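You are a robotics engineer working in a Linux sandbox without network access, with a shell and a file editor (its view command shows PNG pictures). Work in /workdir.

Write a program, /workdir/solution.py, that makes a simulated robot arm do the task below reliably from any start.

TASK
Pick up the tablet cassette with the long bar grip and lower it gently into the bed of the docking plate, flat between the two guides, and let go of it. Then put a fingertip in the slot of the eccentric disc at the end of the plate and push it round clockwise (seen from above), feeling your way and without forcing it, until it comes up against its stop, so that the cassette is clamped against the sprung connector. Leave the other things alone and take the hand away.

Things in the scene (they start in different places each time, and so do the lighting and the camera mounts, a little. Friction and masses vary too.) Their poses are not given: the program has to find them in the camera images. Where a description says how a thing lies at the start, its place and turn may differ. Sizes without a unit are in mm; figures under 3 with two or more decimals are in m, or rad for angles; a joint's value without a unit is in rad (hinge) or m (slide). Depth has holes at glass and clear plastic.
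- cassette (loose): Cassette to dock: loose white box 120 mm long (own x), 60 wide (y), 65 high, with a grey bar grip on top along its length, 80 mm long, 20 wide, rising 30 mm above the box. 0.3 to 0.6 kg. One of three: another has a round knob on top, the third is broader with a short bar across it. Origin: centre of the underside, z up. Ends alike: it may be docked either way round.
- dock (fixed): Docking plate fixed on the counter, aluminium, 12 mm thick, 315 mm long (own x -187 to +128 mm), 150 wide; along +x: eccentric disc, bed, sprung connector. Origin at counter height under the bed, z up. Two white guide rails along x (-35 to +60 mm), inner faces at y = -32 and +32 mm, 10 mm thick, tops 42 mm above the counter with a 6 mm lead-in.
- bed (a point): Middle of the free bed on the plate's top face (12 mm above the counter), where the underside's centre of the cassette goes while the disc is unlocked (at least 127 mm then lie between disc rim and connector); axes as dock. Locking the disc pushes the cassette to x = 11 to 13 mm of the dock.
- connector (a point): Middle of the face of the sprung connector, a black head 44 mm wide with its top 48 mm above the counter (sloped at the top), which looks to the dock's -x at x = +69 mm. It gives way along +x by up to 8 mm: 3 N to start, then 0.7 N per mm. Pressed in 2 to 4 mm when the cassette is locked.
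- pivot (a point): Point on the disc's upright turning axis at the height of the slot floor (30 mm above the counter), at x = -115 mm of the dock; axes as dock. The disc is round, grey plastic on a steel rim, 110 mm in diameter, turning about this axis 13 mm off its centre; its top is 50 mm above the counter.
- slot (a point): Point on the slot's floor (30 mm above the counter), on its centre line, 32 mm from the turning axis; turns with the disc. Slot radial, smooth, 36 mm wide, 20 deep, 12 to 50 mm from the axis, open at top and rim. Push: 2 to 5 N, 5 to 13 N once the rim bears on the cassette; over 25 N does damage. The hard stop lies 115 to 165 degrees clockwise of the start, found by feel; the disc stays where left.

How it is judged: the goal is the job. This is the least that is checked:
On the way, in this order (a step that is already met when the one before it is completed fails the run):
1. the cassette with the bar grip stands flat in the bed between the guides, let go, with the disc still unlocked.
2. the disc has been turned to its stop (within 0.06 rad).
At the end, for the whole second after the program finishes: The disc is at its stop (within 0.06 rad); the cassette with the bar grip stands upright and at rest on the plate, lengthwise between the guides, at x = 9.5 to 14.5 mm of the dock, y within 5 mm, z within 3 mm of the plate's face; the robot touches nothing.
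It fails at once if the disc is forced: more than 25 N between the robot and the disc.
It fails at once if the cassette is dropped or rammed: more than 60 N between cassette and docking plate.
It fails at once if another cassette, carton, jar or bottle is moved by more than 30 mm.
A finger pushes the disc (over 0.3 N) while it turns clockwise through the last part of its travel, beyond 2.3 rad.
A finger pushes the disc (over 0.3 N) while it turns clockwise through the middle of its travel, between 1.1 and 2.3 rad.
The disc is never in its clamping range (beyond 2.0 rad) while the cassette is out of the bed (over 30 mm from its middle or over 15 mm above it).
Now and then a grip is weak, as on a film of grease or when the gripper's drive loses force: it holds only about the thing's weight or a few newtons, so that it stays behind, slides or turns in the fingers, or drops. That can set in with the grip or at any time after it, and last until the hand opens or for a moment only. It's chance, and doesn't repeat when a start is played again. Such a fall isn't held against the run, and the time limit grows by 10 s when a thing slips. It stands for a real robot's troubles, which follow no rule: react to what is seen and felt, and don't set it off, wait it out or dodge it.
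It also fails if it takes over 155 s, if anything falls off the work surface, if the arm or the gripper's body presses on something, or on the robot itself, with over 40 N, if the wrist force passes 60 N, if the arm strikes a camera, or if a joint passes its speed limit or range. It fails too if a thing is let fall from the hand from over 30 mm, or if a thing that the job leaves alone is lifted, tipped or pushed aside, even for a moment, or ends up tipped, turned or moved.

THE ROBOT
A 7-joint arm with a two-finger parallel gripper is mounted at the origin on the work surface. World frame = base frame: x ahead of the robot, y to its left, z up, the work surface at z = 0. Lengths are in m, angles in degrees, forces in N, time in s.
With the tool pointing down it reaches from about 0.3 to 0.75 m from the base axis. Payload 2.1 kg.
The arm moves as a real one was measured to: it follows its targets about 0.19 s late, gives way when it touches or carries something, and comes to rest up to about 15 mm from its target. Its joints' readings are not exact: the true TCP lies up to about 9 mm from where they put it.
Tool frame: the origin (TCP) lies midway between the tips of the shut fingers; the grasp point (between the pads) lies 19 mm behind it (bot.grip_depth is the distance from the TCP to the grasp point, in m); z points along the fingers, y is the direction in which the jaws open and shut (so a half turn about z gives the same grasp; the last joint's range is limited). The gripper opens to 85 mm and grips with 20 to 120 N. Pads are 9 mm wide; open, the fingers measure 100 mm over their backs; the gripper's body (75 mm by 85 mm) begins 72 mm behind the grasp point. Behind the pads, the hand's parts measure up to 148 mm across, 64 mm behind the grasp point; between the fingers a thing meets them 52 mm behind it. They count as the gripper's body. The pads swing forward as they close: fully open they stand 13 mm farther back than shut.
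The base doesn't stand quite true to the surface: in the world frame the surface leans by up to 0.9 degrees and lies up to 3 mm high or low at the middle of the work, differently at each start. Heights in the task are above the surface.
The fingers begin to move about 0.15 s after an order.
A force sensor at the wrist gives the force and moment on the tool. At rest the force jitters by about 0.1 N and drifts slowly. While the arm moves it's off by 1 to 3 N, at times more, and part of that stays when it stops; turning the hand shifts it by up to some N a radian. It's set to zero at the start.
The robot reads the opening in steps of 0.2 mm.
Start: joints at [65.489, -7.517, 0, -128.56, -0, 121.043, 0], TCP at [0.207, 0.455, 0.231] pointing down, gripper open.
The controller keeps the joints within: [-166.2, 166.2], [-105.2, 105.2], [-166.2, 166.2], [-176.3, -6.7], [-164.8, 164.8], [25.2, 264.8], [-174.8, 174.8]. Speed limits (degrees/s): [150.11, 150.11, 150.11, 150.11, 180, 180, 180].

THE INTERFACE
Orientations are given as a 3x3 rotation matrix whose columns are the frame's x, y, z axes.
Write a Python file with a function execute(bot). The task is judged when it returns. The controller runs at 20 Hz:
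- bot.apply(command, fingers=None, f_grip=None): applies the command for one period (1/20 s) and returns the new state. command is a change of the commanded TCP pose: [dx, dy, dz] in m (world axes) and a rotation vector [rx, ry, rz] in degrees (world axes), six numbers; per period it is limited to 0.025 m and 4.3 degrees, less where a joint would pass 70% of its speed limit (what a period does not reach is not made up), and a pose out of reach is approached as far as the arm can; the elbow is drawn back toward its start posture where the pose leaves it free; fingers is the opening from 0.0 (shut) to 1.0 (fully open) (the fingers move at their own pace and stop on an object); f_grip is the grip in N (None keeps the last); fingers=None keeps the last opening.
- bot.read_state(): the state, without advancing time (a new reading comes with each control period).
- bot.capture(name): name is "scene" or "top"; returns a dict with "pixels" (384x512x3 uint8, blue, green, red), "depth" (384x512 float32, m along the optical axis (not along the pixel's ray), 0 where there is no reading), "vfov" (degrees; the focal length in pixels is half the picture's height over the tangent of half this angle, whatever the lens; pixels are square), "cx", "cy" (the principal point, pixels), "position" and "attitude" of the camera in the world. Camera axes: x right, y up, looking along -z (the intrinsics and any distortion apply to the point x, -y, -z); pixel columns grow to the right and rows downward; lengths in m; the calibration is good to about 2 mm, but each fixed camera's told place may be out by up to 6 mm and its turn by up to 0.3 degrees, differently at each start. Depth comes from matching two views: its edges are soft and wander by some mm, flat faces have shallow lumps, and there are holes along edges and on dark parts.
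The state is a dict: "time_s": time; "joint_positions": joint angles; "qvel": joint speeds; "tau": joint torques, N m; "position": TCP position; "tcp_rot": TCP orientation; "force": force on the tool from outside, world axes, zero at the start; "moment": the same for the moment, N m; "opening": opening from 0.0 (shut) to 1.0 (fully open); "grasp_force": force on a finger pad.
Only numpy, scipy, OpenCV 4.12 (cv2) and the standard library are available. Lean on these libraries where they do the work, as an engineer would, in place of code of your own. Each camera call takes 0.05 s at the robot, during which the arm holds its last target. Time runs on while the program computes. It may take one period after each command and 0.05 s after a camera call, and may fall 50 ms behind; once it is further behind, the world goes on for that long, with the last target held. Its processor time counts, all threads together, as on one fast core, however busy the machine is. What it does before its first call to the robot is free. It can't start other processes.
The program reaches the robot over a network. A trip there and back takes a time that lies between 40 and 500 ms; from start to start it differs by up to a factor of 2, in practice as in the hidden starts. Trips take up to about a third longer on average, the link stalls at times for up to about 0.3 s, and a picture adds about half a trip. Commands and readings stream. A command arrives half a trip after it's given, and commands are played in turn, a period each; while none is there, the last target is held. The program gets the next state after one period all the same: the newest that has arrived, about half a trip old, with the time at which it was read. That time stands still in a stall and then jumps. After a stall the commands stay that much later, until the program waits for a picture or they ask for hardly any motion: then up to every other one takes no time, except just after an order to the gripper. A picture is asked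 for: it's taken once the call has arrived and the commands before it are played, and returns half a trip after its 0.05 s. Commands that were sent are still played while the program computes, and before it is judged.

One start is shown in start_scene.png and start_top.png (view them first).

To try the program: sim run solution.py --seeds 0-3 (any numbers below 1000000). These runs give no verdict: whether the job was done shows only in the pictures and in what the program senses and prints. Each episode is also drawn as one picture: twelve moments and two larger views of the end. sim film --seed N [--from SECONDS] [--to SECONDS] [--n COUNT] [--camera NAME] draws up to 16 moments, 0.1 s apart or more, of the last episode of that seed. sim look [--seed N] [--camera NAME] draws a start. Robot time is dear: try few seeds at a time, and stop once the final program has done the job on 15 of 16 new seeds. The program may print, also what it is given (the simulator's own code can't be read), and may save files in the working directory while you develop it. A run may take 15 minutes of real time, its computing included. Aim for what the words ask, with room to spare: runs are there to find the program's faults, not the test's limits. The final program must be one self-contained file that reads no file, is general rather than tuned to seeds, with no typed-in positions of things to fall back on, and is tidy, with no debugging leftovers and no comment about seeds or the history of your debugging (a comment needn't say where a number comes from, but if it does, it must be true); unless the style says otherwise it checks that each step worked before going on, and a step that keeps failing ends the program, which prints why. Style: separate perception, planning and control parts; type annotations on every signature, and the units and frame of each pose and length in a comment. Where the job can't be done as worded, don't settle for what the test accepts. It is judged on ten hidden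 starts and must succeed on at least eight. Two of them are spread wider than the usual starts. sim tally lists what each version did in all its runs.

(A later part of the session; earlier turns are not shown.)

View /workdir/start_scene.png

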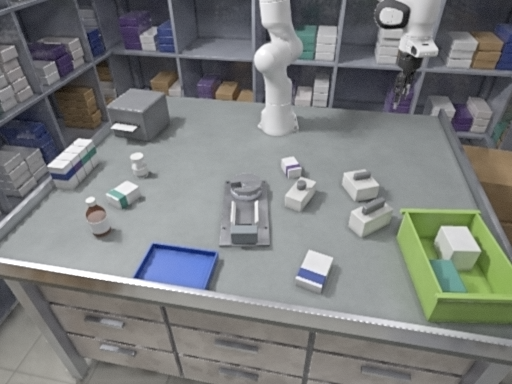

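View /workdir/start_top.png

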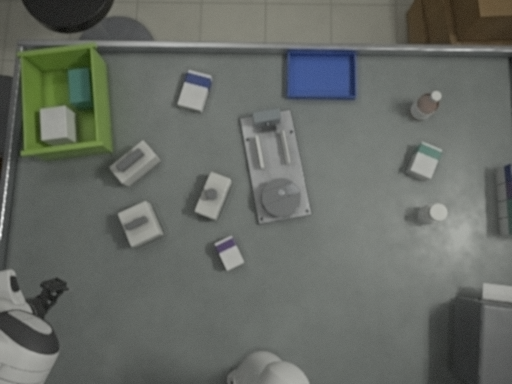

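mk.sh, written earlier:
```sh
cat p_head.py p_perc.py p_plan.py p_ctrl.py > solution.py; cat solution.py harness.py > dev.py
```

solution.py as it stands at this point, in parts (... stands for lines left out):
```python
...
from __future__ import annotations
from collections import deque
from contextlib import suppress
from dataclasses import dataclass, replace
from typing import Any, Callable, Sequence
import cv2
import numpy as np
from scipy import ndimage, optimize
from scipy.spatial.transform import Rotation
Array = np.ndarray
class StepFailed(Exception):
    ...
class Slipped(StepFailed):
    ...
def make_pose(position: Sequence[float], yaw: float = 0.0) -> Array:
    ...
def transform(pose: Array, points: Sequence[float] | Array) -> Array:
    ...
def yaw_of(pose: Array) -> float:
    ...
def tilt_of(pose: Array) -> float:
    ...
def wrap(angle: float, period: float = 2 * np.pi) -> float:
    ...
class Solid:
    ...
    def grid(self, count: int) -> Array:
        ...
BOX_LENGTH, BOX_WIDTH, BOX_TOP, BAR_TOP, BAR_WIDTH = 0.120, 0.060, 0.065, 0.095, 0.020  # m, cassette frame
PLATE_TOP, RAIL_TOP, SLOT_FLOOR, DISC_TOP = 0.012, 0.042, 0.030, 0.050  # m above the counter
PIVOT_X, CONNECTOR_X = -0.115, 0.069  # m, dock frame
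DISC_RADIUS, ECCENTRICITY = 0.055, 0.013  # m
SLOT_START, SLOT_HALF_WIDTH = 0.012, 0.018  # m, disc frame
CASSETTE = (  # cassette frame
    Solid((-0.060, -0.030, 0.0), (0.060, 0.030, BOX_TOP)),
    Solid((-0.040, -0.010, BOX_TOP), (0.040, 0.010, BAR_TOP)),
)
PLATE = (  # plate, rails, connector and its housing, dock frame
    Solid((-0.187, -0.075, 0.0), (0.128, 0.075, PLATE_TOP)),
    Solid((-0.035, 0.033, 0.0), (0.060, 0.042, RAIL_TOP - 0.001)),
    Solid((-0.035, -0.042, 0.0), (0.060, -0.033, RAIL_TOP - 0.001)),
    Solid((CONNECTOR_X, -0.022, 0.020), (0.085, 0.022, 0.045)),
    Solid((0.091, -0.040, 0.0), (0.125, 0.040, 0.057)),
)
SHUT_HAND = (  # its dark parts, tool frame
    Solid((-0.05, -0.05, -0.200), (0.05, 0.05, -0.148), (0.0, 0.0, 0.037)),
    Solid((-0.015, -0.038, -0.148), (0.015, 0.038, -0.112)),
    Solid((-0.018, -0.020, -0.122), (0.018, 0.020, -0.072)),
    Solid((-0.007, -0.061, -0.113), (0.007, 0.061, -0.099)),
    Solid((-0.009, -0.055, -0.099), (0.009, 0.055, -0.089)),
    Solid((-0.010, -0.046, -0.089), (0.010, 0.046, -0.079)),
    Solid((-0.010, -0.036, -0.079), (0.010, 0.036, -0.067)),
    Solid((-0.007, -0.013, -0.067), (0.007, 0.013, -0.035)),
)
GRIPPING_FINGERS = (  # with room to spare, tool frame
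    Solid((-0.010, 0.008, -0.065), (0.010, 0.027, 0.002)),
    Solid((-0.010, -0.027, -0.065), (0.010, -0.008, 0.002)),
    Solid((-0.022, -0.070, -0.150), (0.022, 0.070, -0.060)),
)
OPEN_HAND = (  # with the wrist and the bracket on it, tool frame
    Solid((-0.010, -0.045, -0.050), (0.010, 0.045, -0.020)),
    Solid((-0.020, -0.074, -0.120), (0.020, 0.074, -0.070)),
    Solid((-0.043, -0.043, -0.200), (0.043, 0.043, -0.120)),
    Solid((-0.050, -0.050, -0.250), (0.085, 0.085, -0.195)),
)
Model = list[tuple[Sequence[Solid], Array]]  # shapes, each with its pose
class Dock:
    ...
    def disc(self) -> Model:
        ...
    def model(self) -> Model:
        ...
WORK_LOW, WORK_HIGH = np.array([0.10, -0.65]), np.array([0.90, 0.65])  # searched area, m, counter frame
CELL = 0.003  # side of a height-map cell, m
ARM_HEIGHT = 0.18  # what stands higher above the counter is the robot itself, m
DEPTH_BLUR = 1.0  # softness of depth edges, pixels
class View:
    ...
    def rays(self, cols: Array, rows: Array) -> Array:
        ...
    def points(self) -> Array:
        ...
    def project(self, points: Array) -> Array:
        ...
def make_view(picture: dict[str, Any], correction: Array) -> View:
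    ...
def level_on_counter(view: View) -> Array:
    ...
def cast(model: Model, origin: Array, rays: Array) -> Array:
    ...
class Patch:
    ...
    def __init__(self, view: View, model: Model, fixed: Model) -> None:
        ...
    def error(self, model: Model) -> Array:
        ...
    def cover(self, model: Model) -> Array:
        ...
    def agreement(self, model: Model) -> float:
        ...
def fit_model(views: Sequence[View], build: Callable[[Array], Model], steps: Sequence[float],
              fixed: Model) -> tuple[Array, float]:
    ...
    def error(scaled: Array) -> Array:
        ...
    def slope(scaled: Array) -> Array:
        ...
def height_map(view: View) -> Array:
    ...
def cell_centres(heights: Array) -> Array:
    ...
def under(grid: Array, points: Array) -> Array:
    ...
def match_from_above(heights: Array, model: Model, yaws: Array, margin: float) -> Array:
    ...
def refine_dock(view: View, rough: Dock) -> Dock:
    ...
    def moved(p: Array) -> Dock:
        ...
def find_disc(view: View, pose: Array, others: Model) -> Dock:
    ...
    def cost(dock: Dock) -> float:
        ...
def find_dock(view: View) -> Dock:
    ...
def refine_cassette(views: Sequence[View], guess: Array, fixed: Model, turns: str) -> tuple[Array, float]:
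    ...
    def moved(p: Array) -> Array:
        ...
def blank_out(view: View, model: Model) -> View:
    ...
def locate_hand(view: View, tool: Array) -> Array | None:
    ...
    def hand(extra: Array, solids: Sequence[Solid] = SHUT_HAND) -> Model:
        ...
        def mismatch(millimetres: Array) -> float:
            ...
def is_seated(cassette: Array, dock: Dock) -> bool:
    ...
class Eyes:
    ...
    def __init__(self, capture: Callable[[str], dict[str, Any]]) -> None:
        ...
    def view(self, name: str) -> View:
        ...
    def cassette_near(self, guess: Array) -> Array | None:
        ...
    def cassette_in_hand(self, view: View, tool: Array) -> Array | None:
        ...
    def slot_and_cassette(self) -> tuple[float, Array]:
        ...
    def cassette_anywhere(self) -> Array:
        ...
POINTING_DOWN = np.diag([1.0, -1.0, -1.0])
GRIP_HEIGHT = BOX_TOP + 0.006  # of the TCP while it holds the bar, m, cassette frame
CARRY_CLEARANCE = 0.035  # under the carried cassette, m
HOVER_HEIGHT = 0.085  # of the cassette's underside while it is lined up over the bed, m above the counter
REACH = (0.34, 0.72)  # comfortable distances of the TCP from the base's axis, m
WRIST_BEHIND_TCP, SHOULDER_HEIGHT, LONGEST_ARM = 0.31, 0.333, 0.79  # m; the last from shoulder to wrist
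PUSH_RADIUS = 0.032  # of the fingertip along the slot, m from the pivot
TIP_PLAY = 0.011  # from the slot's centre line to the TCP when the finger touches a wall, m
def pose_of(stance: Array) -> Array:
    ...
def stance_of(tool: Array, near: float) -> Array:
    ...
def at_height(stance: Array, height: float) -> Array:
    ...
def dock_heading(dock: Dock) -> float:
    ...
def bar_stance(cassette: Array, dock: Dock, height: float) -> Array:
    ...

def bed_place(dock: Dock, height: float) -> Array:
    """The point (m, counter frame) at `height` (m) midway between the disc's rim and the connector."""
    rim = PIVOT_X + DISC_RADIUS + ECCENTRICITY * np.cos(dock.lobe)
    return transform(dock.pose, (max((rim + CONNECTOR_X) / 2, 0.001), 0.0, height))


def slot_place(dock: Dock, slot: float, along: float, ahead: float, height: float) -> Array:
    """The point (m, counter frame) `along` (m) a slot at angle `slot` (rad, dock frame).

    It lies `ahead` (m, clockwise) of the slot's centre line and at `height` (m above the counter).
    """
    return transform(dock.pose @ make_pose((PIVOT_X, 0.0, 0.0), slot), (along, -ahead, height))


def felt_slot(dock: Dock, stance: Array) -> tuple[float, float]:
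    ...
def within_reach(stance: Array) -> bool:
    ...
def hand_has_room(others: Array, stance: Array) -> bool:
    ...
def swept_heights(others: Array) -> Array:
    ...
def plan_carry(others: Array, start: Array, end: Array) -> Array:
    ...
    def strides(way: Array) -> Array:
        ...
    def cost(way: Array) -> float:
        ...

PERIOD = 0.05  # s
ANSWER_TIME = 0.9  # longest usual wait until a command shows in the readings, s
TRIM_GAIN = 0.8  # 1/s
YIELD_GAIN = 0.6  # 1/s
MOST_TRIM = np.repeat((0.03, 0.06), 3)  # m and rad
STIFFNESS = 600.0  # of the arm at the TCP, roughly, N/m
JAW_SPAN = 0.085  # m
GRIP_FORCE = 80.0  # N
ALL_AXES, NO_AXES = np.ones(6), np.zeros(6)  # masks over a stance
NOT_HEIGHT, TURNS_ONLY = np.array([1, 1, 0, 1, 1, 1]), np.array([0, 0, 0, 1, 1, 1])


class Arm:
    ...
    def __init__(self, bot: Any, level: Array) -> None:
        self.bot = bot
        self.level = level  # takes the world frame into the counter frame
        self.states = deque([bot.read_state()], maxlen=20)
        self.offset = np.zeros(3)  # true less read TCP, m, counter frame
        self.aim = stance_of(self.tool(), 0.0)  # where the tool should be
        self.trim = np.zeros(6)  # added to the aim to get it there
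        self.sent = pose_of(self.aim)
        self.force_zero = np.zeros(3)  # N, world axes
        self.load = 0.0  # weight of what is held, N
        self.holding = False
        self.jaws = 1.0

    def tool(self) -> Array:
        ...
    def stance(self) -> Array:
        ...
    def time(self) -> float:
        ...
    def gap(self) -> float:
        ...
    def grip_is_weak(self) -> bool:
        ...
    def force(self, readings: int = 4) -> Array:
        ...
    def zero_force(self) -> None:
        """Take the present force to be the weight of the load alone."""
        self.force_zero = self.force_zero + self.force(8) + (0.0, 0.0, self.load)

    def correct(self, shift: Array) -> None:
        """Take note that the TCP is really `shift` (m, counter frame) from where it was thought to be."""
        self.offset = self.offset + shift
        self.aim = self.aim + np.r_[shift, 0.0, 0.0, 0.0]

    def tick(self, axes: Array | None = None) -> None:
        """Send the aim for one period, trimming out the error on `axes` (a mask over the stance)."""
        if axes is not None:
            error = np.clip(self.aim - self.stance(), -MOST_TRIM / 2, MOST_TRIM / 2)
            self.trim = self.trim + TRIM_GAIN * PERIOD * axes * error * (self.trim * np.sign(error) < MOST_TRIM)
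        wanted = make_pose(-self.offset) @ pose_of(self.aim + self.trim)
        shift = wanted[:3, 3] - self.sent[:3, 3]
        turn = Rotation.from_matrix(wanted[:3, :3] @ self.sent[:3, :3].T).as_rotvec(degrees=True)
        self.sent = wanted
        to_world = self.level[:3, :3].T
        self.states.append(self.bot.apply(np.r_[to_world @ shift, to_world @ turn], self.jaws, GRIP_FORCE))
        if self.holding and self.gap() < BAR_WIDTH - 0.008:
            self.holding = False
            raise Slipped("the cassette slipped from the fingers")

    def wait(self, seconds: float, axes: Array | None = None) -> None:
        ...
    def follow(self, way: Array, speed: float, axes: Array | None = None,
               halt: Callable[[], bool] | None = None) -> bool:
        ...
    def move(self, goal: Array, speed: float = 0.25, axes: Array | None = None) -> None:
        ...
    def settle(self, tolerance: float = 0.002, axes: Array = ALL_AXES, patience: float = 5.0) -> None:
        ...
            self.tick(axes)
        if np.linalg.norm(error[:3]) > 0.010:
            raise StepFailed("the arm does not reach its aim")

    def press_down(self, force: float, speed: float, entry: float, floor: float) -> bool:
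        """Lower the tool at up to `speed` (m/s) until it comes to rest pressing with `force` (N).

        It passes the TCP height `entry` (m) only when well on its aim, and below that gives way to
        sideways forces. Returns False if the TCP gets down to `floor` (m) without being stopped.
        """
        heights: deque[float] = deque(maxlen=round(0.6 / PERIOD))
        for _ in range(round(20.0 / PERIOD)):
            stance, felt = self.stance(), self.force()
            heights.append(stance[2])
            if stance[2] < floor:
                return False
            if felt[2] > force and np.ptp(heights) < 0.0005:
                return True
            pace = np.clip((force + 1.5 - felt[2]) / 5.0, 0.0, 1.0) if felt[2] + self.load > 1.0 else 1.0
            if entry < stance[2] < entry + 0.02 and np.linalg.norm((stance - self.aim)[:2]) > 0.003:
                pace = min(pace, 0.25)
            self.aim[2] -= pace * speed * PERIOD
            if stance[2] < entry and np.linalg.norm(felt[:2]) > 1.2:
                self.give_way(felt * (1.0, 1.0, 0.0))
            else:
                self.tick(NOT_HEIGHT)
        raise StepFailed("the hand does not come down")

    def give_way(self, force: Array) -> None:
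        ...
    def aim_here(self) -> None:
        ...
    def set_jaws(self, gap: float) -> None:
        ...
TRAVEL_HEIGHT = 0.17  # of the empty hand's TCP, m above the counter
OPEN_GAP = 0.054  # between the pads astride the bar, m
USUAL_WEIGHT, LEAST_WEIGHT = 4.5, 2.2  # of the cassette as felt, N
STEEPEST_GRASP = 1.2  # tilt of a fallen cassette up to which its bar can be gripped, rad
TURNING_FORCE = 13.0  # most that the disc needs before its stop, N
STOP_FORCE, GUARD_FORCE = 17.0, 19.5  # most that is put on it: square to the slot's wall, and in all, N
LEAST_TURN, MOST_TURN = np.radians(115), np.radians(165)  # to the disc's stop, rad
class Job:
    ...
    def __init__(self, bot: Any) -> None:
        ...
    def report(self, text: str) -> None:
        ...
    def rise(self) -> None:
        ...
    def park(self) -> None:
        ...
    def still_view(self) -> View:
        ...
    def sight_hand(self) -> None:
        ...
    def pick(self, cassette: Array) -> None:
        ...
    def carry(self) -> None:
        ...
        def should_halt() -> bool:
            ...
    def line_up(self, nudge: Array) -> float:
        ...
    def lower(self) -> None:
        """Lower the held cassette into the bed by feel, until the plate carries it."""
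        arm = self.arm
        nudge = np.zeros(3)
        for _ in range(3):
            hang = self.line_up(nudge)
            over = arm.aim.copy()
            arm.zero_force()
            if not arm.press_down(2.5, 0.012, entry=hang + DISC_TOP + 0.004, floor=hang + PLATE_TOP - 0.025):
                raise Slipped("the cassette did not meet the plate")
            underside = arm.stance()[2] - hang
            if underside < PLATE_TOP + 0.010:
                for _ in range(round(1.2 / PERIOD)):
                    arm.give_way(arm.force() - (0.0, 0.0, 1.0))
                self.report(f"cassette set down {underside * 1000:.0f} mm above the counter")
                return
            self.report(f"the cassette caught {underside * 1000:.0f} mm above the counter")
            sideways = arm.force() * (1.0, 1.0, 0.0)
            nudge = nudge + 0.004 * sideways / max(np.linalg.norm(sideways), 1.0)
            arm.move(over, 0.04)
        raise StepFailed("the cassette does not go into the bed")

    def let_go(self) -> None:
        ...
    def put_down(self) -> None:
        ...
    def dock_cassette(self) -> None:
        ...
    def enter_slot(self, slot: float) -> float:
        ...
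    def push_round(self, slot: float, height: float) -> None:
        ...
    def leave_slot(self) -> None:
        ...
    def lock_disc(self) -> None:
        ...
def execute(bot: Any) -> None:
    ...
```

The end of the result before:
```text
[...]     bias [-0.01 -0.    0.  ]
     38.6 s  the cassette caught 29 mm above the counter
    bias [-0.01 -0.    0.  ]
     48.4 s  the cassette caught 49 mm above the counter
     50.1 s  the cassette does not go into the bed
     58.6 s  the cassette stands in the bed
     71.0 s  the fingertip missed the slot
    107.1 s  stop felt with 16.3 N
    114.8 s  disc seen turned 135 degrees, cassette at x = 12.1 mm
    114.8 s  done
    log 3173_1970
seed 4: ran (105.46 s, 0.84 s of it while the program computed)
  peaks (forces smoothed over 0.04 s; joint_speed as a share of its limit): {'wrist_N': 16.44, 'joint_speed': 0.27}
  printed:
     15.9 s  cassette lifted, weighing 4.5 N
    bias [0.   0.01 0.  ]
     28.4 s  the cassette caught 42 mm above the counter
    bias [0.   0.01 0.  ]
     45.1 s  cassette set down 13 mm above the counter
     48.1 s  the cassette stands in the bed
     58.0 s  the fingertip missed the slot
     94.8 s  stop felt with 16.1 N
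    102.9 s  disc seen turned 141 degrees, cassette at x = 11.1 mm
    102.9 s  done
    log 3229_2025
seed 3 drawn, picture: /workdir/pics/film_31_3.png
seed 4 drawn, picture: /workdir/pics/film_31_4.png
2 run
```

```bash
cd /workdir; cat > t7.py <<'E'
import pickle,glob
from solution import *
np.set_printoptions(precision=1,suppress=True,linewidth=200)
for f in sorted(glob.glob('data/r_*')):
    o=pickle.load(open(f,'rb'));log=o['log'];R=o['dock'][0][:3,:3];out=f[7:16]
    P=[l for l in log if l['tag']=='push_round']
    if P:
        F=P[-1]['force']-P[30]['force'];M=P[-1]['moment']-P[30]['moment'];z=P[-1]['tcp_rot'][:,2];c=np.cross(z,F)
        fm=max(np.linalg.norm(l['force']-l['f0']) for l in P)
        al=[felt_slot(Dock(*o['dock']),l['stance'])[1]*1e3 for l in P];zz=[l['stance'][2]*1e3 for l in P]
        out+=' lever %.3f Fmax %.1f along %.0f..%.0f z %.0f..%.0f'%(M@c/(c@c),fm,min(al),max(al),min(zz),max(zz))
    i=0
    while i<len(log):
        if log[i]['tag']=='lower' and log[i-1]['tag']=='line_up':
            j=i
            while j<len(log) and log[j]['tag']=='lower':j+=1
            S=log[i:j];e=[l for l in S if l['stance'][2]<.121]
            k=max(S,key=lambda l:l['force'][2]);F=k['force']-S[0]['force'];M=k['moment']-S[0]['moment']
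            M=(M-np.cross(k['tcp_rot'][:,2]*(.25+.071),F))@R
            if e:out+=' | entry %s contact %s'%((e[0]['stance']-e[0]['aim'])[:3]@R[:,:2]*1e3,np.array([-M[1],M[0]])/F[2]*1e3)
            i=j
        i+=1
    print(out)
E
python3 t7.py
```

```text
3006_1791 lever 0.288 Fmax 18.0 along 28..41 z 29..38 | entry [0.4 0.6] contact [-10.9 -34.6]
3106_2027
3149_1982 lever 0.275 Fmax 16.3 along 30..36 z 32..39 | entry [-1.8  0.2] contact [13.4 -9.5]
3162_1970 lever 0.279 Fmax 18.1 along 30..36 z 32..41 | entry [-3.3  0.2] contact [-13.1 -22. ]
3173_1970 lever 0.280 Fmax 16.5 along 30..36 z 33..41 | entry [-0.3  0. ] contact [-70.   15.9] | entry [ 1.9 -0.4] contact [-60.4  26.7] | entry [-0.1  0. ] contact [-67.1   4.4]
3175_1875 lever 0.275 Fmax 16.2 along 29..37 z 31..39 | entry [-0.1 -0.3] contact [ 9.4 24.2]
3179_2025 lever 0.281 Fmax 17.0 along 32..42 z 33..41 | entry [-0.3  0.3] contact [  2.6 -33.8]
3219_1857 lever 0.282 Fmax 16.8 along 29..38 z 29..37 | entry [ 3.8 -1.2] contact [-21.6 -20.7]
3229_2009
3229_2025 lever 0.286 Fmax 16.3 along 27..41 z 30..38 | entry [ 2.6 -0.4] contact [-7.6 33.1] | entry [-0.6 -0.3] contact [  4.5 -14.3]
3247_1990 lever 0.284 Fmax 20.0 along 30..49 z 29..36 | entry [0.8 0.6] contact [-61.5  -9.9]
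3285_1775 lever 0.279 Fmax 20.1 along 30..42 z 39..49 | entry [-1.1 -0.6] contact [-25.4 -20.9]
3332_2019 lever 0.280 Fmax 17.7 along 29..38 z 30..37 | entry [ 3.7 -1.7] contact [-23.4 -34.2]
3335_1950 lever 0.283 Fmax 16.1 along 28..36 z 30..39
3336_1921
3448_1868 lever 0.281 Fmax 16.4 along 28..38 z 30..39 | entry [-1.4  0.7] contact [-17.9 -25.8]
3473_1937 lever 0.283 Fmax 16.1 along 29..36 z 30..38 | entry [ 3.4 -1.2] contact [-35.1 -21.1]
3562_2039 lever 0.287 Fmax 16.1 along 30..35 z 28..36 | entry [-4.4 -0.2] contact [ -4.5 -24.6]
3599_2083 lever 0.284 Fmax 16.4 along 29..36 z 31..41 | entry [ 0.1 -0.3] contact [-21.6 -26.1]
3612_1929 lever 0.288 Fmax 17.0 along 30..36 z 33..41 | entry [ 3.1 -1. ] contact [-10.6 -31.6]
```

```bash
cd /workdir; python3 - <<'E'
s=open('p_ctrl.py').read()
s=s.replace('''        self.force_zero = self.force_zero + self.force(8) + (0.0, 0.0, self.load)
''','''        self.force_zero = self.force_zero + self.force(8) + (0.0, 0.0, self.load)
        self.moment_zero = self.moment_zero + self.moment()

    def moment(self) -> Array:
        """Mean moment on the tool (N m, world axes, about the sensor) since the force was zeroed."""
        return np.mean([state["moment"] for state in list(self.states)[-4:]], axis=0) - self.moment_zero

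    def touch_point(self, depth: float) -> Array:
        """Where a support bears on the level plane `depth` (m) below the TCP: m from the tool's axis, world axes."""
        support = self.force() + (0.0, 0.0, self.load)
        moment = self.moment() - np.cross((SENSOR_BEHIND_TCP + depth) * self.tool()[:3, 2], support)
        return np.array([-moment[1], moment[0], 0.0]) / max(support[2], 1.0)
''')
s=s.replace("        self.load = 0.0  #","        self.moment_zero = np.zeros(3)  # N m, world axes\n        self.load = 0.0  #")
s=s.replace("JAW_SPAN = 0.085  # m","SENSOR_BEHIND_TCP = 0.28  # m\nJAW_SPAN = 0.085  # m")
s=s.replace('''            sideways = arm.force() * (1.0, 1.0, 0.0)
            nudge = nudge + 0.004 * sideways / max(np.linalg.norm(sideways), 1.0)
''','''            nudge = nudge + step_clear(self.eyes.dock, arm.touch_point(hang))
''')
s=s.replace('''            if entry < stance[2] < entry + 0.02 and np.linalg.norm((stance - self.aim)[:2]) > 0.003:
                pace = min(pace, 0.25)
''','''            astray = np.linalg.norm((stance - self.aim)[:2])
            if entry < stance[2] < entry + 0.02 and astray > 0.003:
                pace = min(pace, 0.25 if astray < 0.007 else 0.0)
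''')
s=s.replace("It passes the TCP height `entry` (m) only when well on its aim, and below that gives way to\n        sideways forces.","Just above the TCP height `entry` (m) it slows while off its aim, and below that it gives way to\n        sideways forces.")
s=s.replace("        self.holding = False\n        self.jaws = 1.0\n","        self.holding = False\n        self.jaws = 1.0  # ordered opening, 0 (shut) to 1\n")
s=s.replace("self.sent = pose_of(self.aim)\n","self.sent = pose_of(self.aim)  # the tool pose last ordered\n")
s=s.replace("# where the tool should be","# the stance that the tool should take")
open('p_ctrl.py','w').write(s)
s=open('p_plan.py').read()
s=s.replace('''def slot_place''','''def step_clear(dock: Dock, touch: Array) -> Array:
    """A step (m, counter frame) away from the edge on which the cassette caught, `touch` (m) from its middle."""
    toward = (touch @ dock.pose[:3, :3] / (BOX_LENGTH, BOX_WIDTH, 1.0)) ** 3
    return dock.pose[:3, :3] @ (-0.005 * toward / max(np.linalg.norm(toward), 1e-9))


def slot_place''')
open('p_plan.py','w').write(s)
E
sh mk.sh; cat dev.py inj3.py | grep -v "^Job.enter_slot" > dev_inj.py; sim run dev_inj.py --seeds 3; awk 'length>120{print FILENAME":"FNR": "length}' solution.py; sed -n '/- control/,$p' solution.py
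```

```text
seed 3: ran (88.81 s, 0.88 s of it while the program computed)
  peaks (forces smoothed over 0.04 s; joint_speed as a share of its limit): {'wrist_N': 16.27, 'joint_speed': 0.29}
  printed:
     12.6 s  cassette lifted, weighing 4.1 N
    bias [-0.01 -0.    0.  ]
     27.6 s  the cassette caught 49 mm above the counter
    bias [-0.01 -0.    0.  ]
     42.1 s  cassette set down 11 mm above the counter
     44.7 s  the cassette stands in the bed
     78.6 s  stop felt with 16.2 N
     86.4 s  disc seen turned 135 degrees, cassette at x = 12.2 mm
     86.4 s  done
    log 3173_1970
seed 3 drawn, picture: /workdir/pics/film_32_3.png
1 run
# ----------------------------------------------------------------- control

PERIOD = 0.05  # s
ANSWER_TIME = 0.9  # longest usual wait until a command shows in the readings, s
TRIM_GAIN = 0.8  # 1/s
YIELD_GAIN = 0.6  # 1/s
MOST_TRIM = np.repeat((0.03, 0.06), 3)  # m and rad
STIFFNESS = 600.0  # of the arm at the TCP, roughly, N/m
SENSOR_BEHIND_TCP = 0.28  # m
JAW_SPAN = 0.085  # m
GRIP_FORCE = 80.0  # N
ALL_AXES, NO_AXES = np.ones(6), np.zeros(6)  # masks over a stance
NOT_HEIGHT, TURNS_ONLY = np.array([1, 1, 0, 1, 1, 1]), np.array([0, 0, 0, 1, 1, 1])


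class Arm:
    """Streams stances to the robot and makes up for the arm's sag, friction and reading error."""

    def __init__(self, bot: Any, level: Array) -> None:
        self.bot = bot
        self.level = level  # takes the world frame into the counter frame
        self.states = deque([bot.read_state()], maxlen=20)
        self.offset = np.zeros(3)  # true less read TCP, m, counter frame
        self.aim = stance_of(self.tool(), 0.0)  # the stance that the tool should take
        self.trim = np.zeros(6)  # added to the aim to get it there
        self.sent = pose_of(self.aim)  # the tool pose last ordered
        self.force_zero = np.zeros(3)  # N, world axes
        self.moment_zero = np.zeros(3)  # N m, world axes
        self.load = 0.0  # weight of what is held, N
        self.holding = False
        self.jaws = 1.0  # ordered opening, 0 (shut) to 1

    def tool(self) -> Array:
        """The tool's pose."""
        read = make_pose(self.states[-1]["position"])
        read[:3, :3] = self.states[-1]["tcp_rot"]
        return make_pose(self.offset) @ self.level @ read

    def stance(self) -> Array:
        """The tool's stance."""
        return stance_of(self.tool(), self.aim[5])

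    def time(self) -> float:
        """Time (s) of the latest reading."""
        return self.states[-1]["time_s"]

    def gap(self) -> float:
        """Distance (m) between the pads."""
        return self.states[-1]["opening"] * JAW_SPAN

    def grip_is_weak(self) -> bool:
        """Whether the pads have lost much of their force."""
        return all(state["grasp_force"] < 0.6 * GRIP_FORCE for state in list(self.states)[-2:])

    def force(self, readings: int = 4) -> Array:
        """Mean force on the tool (N, world axes) over the latest readings."""
        return np.mean([state["force"] for state in list(self.states)[-readings:]], axis=0) - self.force_zero

    def zero_force(self) -> None:
        """Take the present force to be the weight of the load alone."""
        self.force_zero = self.force_zero + self.force(8) + (0.0, 0.0, self.load)
        self.moment_zero = self.moment_zero + self.moment()

    def moment(self) -> Array:
        """Mean moment on the tool (N m, world axes, about the sensor) since the force was zeroed."""
        return np.mean([state["moment"] for state in list(self.states)[-4:]], axis=0) - self.moment_zero

    def touch_point(self, depth: float) -> Array:
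        """Where a support bears on the level plane `depth` (m) below the TCP: m from the tool's axis, world axes."""
        support = self.force() + (0.0, 0.0, self.load)
        moment = self.moment() - np.cross((SENSOR_BEHIND_TCP + depth) * self.tool()[:3, 2], support)
        return np.array([-moment[1], moment[0], 0.0]) / max(support[2], 1.0)

    def correct(self, shift: Array) -> None:
        """Take note that the TCP is really `shift` (m, counter frame) from where it was thought to be."""
        self.offset = self.offset + shift
        self.aim = self.aim + np.r_[shift, 0.0, 0.0, 0.0]

    def tick(self, axes: Array | None = None) -> None:
        """Send the aim for one period, trimming out the error on `axes` (a mask over the stance)."""
        if axes is not None:
            error = np.clip(self.aim - self.stance(), -MOST_TRIM / 2, MOST_TRIM / 2)
            self.trim = self.trim + TRIM_GAIN * PERIOD * axes * error * (self.trim * np.sign(error) < MOST_TRIM)
        wanted = make_pose(-self.offset) @ pose_of(self.aim + self.trim)
        shift = wanted[:3, 3] - self.sent[:3, 3]
        turn = Rotation.from_matrix(wanted[:3, :3] @ self.sent[:3, :3].T).as_rotvec(degrees=True)
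        self.sent = wanted
        to_world = self.level[:3, :3].T
        self.states.append(self.bot.apply(np.r_[to_world @ shift, to_world @ turn], self.jaws, GRIP_FORCE))
        if self.holding and self.gap() < BAR_WIDTH - 0.008:
            self.holding = False
            raise Slipped("the cassette slipped from the fingers")

    def wait(self, seconds: float, axes: Array | None = None) -> None:
        """Keep the aim for a while."""
        for _ in range(round(seconds / PERIOD)):
            self.tick(axes)

    def follow(self, way: Array, speed: float, axes: Array | None = None,
               halt: Callable[[], bool] | None = None) -> bool:
        """Glide through the stances `way` at a mean `speed` (m/s); False if `halt` cut it short.

        With `axes` the trim goes on working on those; without, it fades to what the load needs.
        """
        way, trim = np.vstack([self.aim, way]), self.trim
        steps = np.diff(way, axis=0)
        times = np.maximum(np.linalg.norm(steps[:, :3], axis=1) / speed, np.linalg.norm(steps[:, 3:], axis=1) / 0.75)
        times = np.r_[0.0, np.cumsum(times + 1e-6)]
        for phase in np.linspace(0.0, np.pi, round((times[-1] + 0.4) / PERIOD) + 1)[1:]:
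            share = (1 - np.cos(phase)) / 2
            self.aim = np.array([np.interp(share * times[-1], times, column) for column in way.T])
            if axes is None:
                self.trim = (1 - share) * trim + share * np.array([0, 0, self.load / STIFFNESS, 0, 0, 0])
            self.tick(axes)
            if halt and halt():
                return False
        return True

    def move(self, goal: Array, speed: float = 0.25, axes: Array | None = None) -> None:
        """Glide straight to the stance `goal`; see `follow`."""
        self.follow(goal[None], speed, axes)

    def settle(self, tolerance: float = 0.002, axes: Array = ALL_AXES, patience: float = 5.0) -> None:
        """Trim until the tool is within `tolerance` (m) of the aim, or for `patience` (s) at most."""
        self.wait(ANSWER_TIME * 2 / 3)
        for _ in range(round(patience / PERIOD)):
            error = (self.aim - self.stance()) * axes
            if np.linalg.norm(error[:3]) < tolerance and np.linalg.norm(error[3:]) < 6 * tolerance:
                return
            self.tick(axes)
        if np.linalg.norm(error[:3]) > 0.010:
            raise StepFailed("the arm does not reach its aim")

    def press_down(self, force: float, speed: float, entry: float, floor: float) -> bool:
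        """Lower the tool at up to `speed` (m/s) until it comes to rest pressing with `force` (N).

        Just above the TCP height `entry` (m) it slows while off its aim, and below that it gives way to
        sideways forces. Returns False if the TCP gets down to `floor` (m) without being stopped.
        """
        heights: deque[float] = deque(maxlen=round(0.6 / PERIOD))
        for _ in range(round(20.0 / PERIOD)):
            stance, felt = self.stance(), self.force()
            heights.append(stance[2])
            if stance[2] < floor:
                return False
            if felt[2] > force and np.ptp(heights) < 0.0005:
                return True
            pace = np.clip((force + 1.5 - felt[2]) / 5.0, 0.0, 1.0) if felt[2] + self.load > 1.0 else 1.0
            astray = np.linalg.norm((stance - self.aim)[:2])
            if entry < stance[2] < entry + 0.02 and astray > 0.003:
                pace = min(pace, 0.25 if astray < 0.007 else 0.0)
            self.aim[2] -= pace * speed * PERIOD
            if stance[2] < entry and np.linalg.norm(felt[:2]) > 1.2:
                self.give_way(felt * (1.0, 1.0, 0.0))
            else:
                self.tick(NOT_HEIGHT)
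        raise StepFailed("the hand does not come down")

    def give_way(self, force: Array) -> None:
        """Move along `force` (N) for one period, so that it eases."""
        self.aim[:3] += np.clip(YIELD_GAIN * force / STIFFNESS, -0.01, 0.01) * PERIOD
        self.tick(TURNS_ONLY)

    def aim_here(self) -> None:
        """Take the tool's present stance as the aim, without moving."""
        here = self.stance()
        self.aim, self.trim = here, self.trim + self.aim - here

    def set_jaws(self, gap: float) -> None:
        """Order the pads `gap` (m) apart and wait until they have stopped."""
        self.jaws = gap / JAW_SPAN
        before = self.gap()
        for _ in range(round(3.5 / PERIOD)):
            self.tick()
            latest = list(self.states)[-5:]
            still = np.ptp([state["opening"] for state in latest]) * JAW_SPAN < 0.0005
            fresh = self.time() - latest[0]["time_s"] > 2 * PERIOD
            if abs(self.gap() - gap) < 0.002 or (still and fresh and abs(self.gap() - before) > 0.004):
                return


# -------------------------------------------------------------------- task

TRAVEL_HEIGHT = 0.17  # of the empty hand's TCP, m above the counter
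OPEN_GAP = 0.054  # between the pads astride the bar, m
USUAL_WEIGHT, LEAST_WEIGHT = 4.5, 2.2  # of the cassette as felt, N
STEEPEST_GRASP = 1.2  # tilt of a fallen cassette up to which its bar can be gripped, rad
TURNING_FORCE = 13.0  # most that the disc needs before its stop, N
STOP_FORCE, GUARD_FORCE = 17.0, 19.5  # most that is put on it: square to the slot's wall, and in all, N
LEAST_TURN, MOST_TURN = np.radians(115), np.radians(165)  # to the disc's stop, rad


class Job:
    """The steps of the task, each with its check."""

    def __init__(self, bot: Any) -> None:
        self.eyes = Eyes(bot.capture)
        self.arm = Arm(bot, self.eyes.corrections["top"])
        self.park_stance = self.arm.aim.copy()

    def report(self, text: str) -> None:
        """Print a line with the time."""
        print(f"{self.arm.time():5.1f} s  {text}")

    def rise(self) -> None:
        """Take the hand straight up to the travelling height."""
        if self.arm.aim[2] < TRAVEL_HEIGHT:
            self.arm.move(at_height(self.arm.aim, TRAVEL_HEIGHT), 0.12)

    def park(self) -> None:
        """Take the hand up and away, out of the cameras' way."""
        self.rise()
        self.arm.move(self.park_stance)

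    def still_view(self) -> View:
        """A view from the side, with the arm's reading brought up to the same moment."""
        view = self.eyes.view("scene")
        self.arm.wait(2 * PERIOD)
        return view

    def sight_hand(self) -> None:
        """Correct the arm's reading of its TCP by where the shut hand is seen."""
        for _ in range(2):
            self.arm.wait(0.4)
            shift = locate_hand(self.still_view(), self.arm.tool())
            if shift is not None:
                self.arm.correct(shift)
                return
        raise StepFailed("the hand is not made out")

    def pick(self, cassette: Array) -> None:
        """Grip the bar of the cassette at this pose and lift it a little."""
        arm, dock = self.arm, self.eyes.dock
        above, grip = bar_stance(cassette, dock, BAR_TOP + 0.035), bar_stance(cassette, dock, GRIP_HEIGHT)
        upright = tilt_of(cassette) < 0.15
        lookout = above if upright else np.r_[above[:2], TRAVEL_HEIGHT, 0.0, 0.0, above[5]]
        arm.jaws = 0.0
        arm.move(at_height(lookout, max(lookout[2], TRAVEL_HEIGHT)))
        arm.move(lookout, 0.1)
        self.sight_hand()
        arm.jaws = OPEN_GAP / JAW_SPAN
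        if not upright:
            arm.move(at_height(above, TRAVEL_HEIGHT), 0.1)
        arm.move(above, 0.07)
        arm.settle(0.004)
        arm.zero_force()
        arm.move(grip, 0.05, axes=NOT_HEIGHT if upright else TURNS_ONLY)
        arm.settle(0.003, patience=2.5)
        if np.linalg.norm(arm.force()) > 3.0 and np.linalg.norm((arm.stance() - grip)[:3]) > 0.012:
            raise StepFailed("the fingers met something on the way to the bar")
        arm.set_jaws(0.0)
        if abs(arm.gap() - BAR_WIDTH) > 0.006:
            raise StepFailed(f"the fingers closed to {arm.gap() * 1000:.0f} mm, not on the bar")

        arm.holding, arm.load = True, USUAL_WEIGHT
        if arm.follow(at_height(arm.aim, arm.aim[2] + 0.024)[None], 0.04, halt=arm.grip_is_weak):
            arm.wait(ANSWER_TIME)
        if arm.grip_is_weak():
            raise Slipped("the grip is weak")
        arm.load = max(-arm.force(6)[2], 0.0)
        if arm.load < LEAST_WEIGHT:
            raise Slipped("the cassette stayed behind")
        self.report(f"cassette lifted, weighing {arm.load:.1f} N")

    def carry(self) -> None:
        """Bring the held cassette over the bed; if the grip weakens, stop where it can be put down."""
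        arm, dock = self.arm, self.eyes.dock
        over = np.r_[bed_place(dock, HOVER_HEIGHT + GRIP_HEIGHT), 0.0, 0.0, dock_heading(dock)]
        way = plan_carry(self.eyes.others, arm.aim, over)
        swept = swept_heights(self.eyes.others)

        def should_halt() -> bool:
            return arm.grip_is_weak() and bool(under(swept, arm.aim) < 0.008)

        if not (arm.follow(np.array([at_height(arm.aim, way[0, 2]), way[0]]), 0.1, halt=should_halt)
                and arm.follow(np.vstack([way, over]), 0.15, halt=should_halt)):
            raise Slipped("the grip has gone weak")

    def line_up(self, nudge: Array) -> float:
        """Line the held cassette up over the bed by sight, plus `nudge` (m, counter frame).

        Returns the TCP's height (m) above the cassette's underside.
        """
        arm, dock = self.arm, self.eyes.dock
        bed = make_pose(bed_place(dock, HOVER_HEIGHT) + nudge, dock_heading(dock))
        for _ in range(3):
            arm.wait(0.5)
            held = self.eyes.cassette_in_hand(self.still_view(), arm.tool())
            if held is None:
                raise Slipped("the cassette is not seen in the hand")
            goal = stance_of(bed @ np.linalg.inv(held), arm.aim[5])
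            change = goal - arm.aim
            arm.move(at_height(goal, max(goal[2] - 0.005, arm.aim[2])), 0.05, axes=NO_AXES)
            if np.linalg.norm(change[:2]) < 0.015 and np.linalg.norm(change[3:5]) < 0.09:
                break
        arm.settle(0.004, NOT_HEIGHT, patience=2.0)
        return float(goal[2] - HOVER_HEIGHT)

    def lower(self) -> None:
        """Lower the held cassette into the bed by feel, until the plate carries it."""
        arm = self.arm
        nudge = np.zeros(3)
        for _ in range(3):
            hang = self.line_up(nudge)
            over = arm.aim.copy()
            arm.zero_force()
            if not arm.press_down(2.5, 0.012, entry=hang + DISC_TOP + 0.004, floor=hang + PLATE_TOP - 0.025):
                raise Slipped("the cassette did not meet the plate")
            underside = arm.stance()[2] - hang
            if underside < PLATE_TOP + 0.010:
                for _ in range(round(1.2 / PERIOD)):
                    arm.give_way(arm.force() - (0.0, 0.0, 1.0))
                self.report(f"cassette set down {underside * 1000:.0f} mm above the counter")
                return
            self.report(f"the cassette caught {underside * 1000:.0f} mm above the counter")
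            nudge = nudge + step_clear(self.eyes.dock, arm.touch_point(hang))
            arm.move(over, 0.04)
        raise StepFailed("the cassette does not go into the bed")

    def let_go(self) -> None:
        """Open the fingers and draw them back from the bar."""
        arm = self.arm
        arm.holding, arm.load = False, 0.0
        arm.set_jaws(OPEN_GAP)
        arm.aim_here()
        arm.move(arm.aim - np.r_[0.05 * arm.tool()[:3, 2], 0.0, 0.0, 0.0], 0.07)
        self.rise()

    def put_down(self) -> None:
        """Set down whatever is still in the fingers, right where it is, and let go."""
        if self.arm.holding:
            with suppress(Slipped):
                self.arm.press_down(0.0, 0.02, entry=0.0, floor=GRIP_HEIGHT - 0.015)
        self.let_go()

    def dock_cassette(self) -> None:
        """Get the cassette standing in the bed, picking it up afresh after a slip."""
        cassette, dock = self.eyes.cassette, self.eyes.dock
        for _ in range(4):
            try:
                self.pick(cassette)
                self.carry()
                self.lower()
                self.let_go()
                seen = self.eyes.cassette_near(make_pose(bed_place(dock, PLATE_TOP), yaw_of(dock.pose)))
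                if seen is not None and is_seated(seen, dock):
                    return
                self.report("the cassette is not seen flat in the bed")
            except StepFailed as trouble:
                self.report(str(trouble))
                self.put_down()
            self.park()
            cassette = self.eyes.cassette_anywhere()
            if is_seated(cassette, dock):
                return
            self.report(f"cassette found again, tilted by {np.degrees(tilt_of(cassette)):.0f} degrees")
            if tilt_of(cassette) > STEEPEST_GRASP:
                raise StepFailed("the cassette has fallen on its side")
            if not (within_reach(bar_stance(cassette, dock, BAR_TOP))
                    and hand_has_room(self.eyes.others, bar_stance(cassette, dock, GRIP_HEIGHT))):
                raise StepFailed("the hand cannot get at the fallen cassette's bar")
        raise StepFailed("the cassette could not be docked")

    def enter_slot(self, slot: float) -> float:
        """Put the shut fingers into the slot at angle `slot` (rad, dock frame), feeling for its floor.

        Returns the TCP's height (m above the counter) for pushing.
        """
        arm, dock = self.arm, self.eyes.dock
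        over = np.r_[slot_place(dock, slot, PUSH_RADIUS, 0.0, DISC_TOP + 0.028), 0.0, 0.0, dock_heading(dock)]
        arm.jaws = 0.0
        arm.move(at_height(over, TRAVEL_HEIGHT))
        for sidestep in (0.0, 0.007, -0.007):
            over[:3] = slot_place(dock, slot, PUSH_RADIUS, sidestep, over[2])
            arm.move(over, 0.08)
            self.sight_hand()
            arm.move(over, 0.05)
            arm.settle(0.004, NOT_HEIGHT, patience=2.0)
            arm.zero_force()
            touched = arm.press_down(1.5, 0.009, entry=DISC_TOP + 0.002, floor=SLOT_FLOOR - 0.015)
            height = arm.stance()[2]
            if touched and height < (SLOT_FLOOR + DISC_TOP) / 2:
                return height + 0.005
            self.report("the fingertip missed the slot")
            arm.move(at_height(arm.aim, over[2]), 0.05)
        raise StepFailed("the fingertip does not find the slot")

    def push_round(self, slot: float, height: float) -> None:
        """Push the disc clockwise from `slot` (rad, dock frame) with the TCP at `height` (m), until it stops.

        The aim stays on the slot's leading wall, wherever the finger is felt to be. The trim leads it along
        the wall's normal, so that the arm's give sets the force, and ever more slowly as the force grows.
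        """
        arm, dock = self.arm, self.eyes.dock
        arm.move(np.r_[slot_place(dock, slot, PUSH_RADIUS, 0.0, height), arm.aim[3:]], 0.02, axes=NO_AXES)
        first_trim = arm.trim[:2].copy()
        start = slot = felt_slot(dock, arm.stance())[0]
        travel, outward = 0.0, 0.0  # ordered so far, m: round the circle, and along the slot
        pressed = 0  # periods spent at the full force
        recent: deque[float] = deque(maxlen=round(1.2 / PERIOD))
        for count in range(round(40.0 / PERIOD)):
            angle, along = felt_slot(dock, arm.stance())
            slot += 0.5 * wrap(angle - slot)
            recent.append(slot)
            if start - slot > MOST_TURN + 0.7 or along > PUSH_RADIUS + 0.022 or arm.stance()[2] > DISC_TOP:
                raise StepFailed("the fingertip has left the slot")

            sideways, push, lift = arm.force() @ (dock.pose @ make_pose((0.0, 0.0, 0.0), slot))[:3, :3]
            spare = min(STOP_FORCE - push, GUARD_FORCE - np.linalg.norm(arm.force()))
            pressed = pressed + 1 if spare < 1.5 and push > TURNING_FORCE else 0
            if pressed > len(recent) and np.ptp(recent) < 0.015:
                self.report(f"stop felt with {push:.1f} N")
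                return
            travel += np.clip(0.0012 * spare, -0.006, 0.0075) * PERIOD

            # With force to spare the finger is held on its circle; near the limit it gives way along the wall.
            hold = np.clip(spare / 4.0 - 0.5, 0.0, 1.0)
            ease = (1 - hold) * YIELD_GAIN / STIFFNESS * PERIOD
            outward += hold * TRIM_GAIN * PERIOD * (PUSH_RADIUS - along) + ease * sideways
            arm.trim[2] += ease * lift
            arm.aim[:3] = slot_place(dock, slot, PUSH_RADIUS, TIP_PLAY, height)
            led = slot_place(dock, slot, PUSH_RADIUS + outward + 0.4 * (PUSH_RADIUS - along),
                             TIP_PLAY + travel - PUSH_RADIUS * (start - slot), height)
            arm.trim[:2] = (led - arm.aim[:3])[:2] + first_trim * np.exp(-count * PERIOD / 2.0)
            arm.tick(hold * np.array([0.0, 0.0, 1.0, 0.5, 0.5, 0.5]))
        raise StepFailed("the disc does not come to its stop")

    def leave_slot(self) -> None:
        """Ease off the slot's wall and lift the fingers out."""
        arm, dock = self.arm, self.eyes.dock
        slot, along = felt_slot(dock, arm.stance())
        eased = np.r_[slot_place(dock, slot, along, TIP_PLAY - 0.007, arm.stance()[2] + 0.003),
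                      0.0, 0.0, dock_heading(dock)]
        arm.aim, arm.trim = arm.aim + arm.trim, np.zeros(6)
        arm.move(eased, 0.03)
        arm.wait(0.3)
        arm.move(at_height(eased, DISC_TOP + 0.030), 0.05)

    def lock_disc(self) -> None:
        """Turn the disc to its stop, take the hand away, and see that the cassette is clamped."""
        dock = self.eyes.dock
        slot = dock.slot
        for _ in range(2):
            try:
                self.push_round(slot, self.enter_slot(slot))
                stopped = True
            except StepFailed as trouble:
                self.report(str(trouble))
                stopped = False
            self.leave_slot()
            self.park()
            slot, cassette = self.eyes.slot_and_cassette()
            turn = LEAST_TURN + wrap(dock.slot - slot - LEAST_TURN)
            clamped_at = (np.linalg.inv(dock.pose) @ cassette)[0, 3]  # m, dock frame
            self.report(f"disc seen turned {np.degrees(turn):.0f} degrees, cassette at x = {clamped_at * 1000:.1f} mm")
            if not is_seated(cassette, dock):
                raise StepFailed("the cassette has come out of the bed")
            if stopped and turn > LEAST_TURN - 0.15 and clamped_at > 0.006:
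                return
        raise StepFailed("the cassette is not clamped")


def execute(bot: Any) -> None:
    """Do the task; if a step keeps failing, print why and end."""
    try:
        job = Job(bot)
        job.dock_cassette()
        job.report("the cassette stands in the bed")
        job.lock_disc()
        job.report("done")
    except StepFailed as trouble:
        print(f"Gave up: {trouble}.")
```

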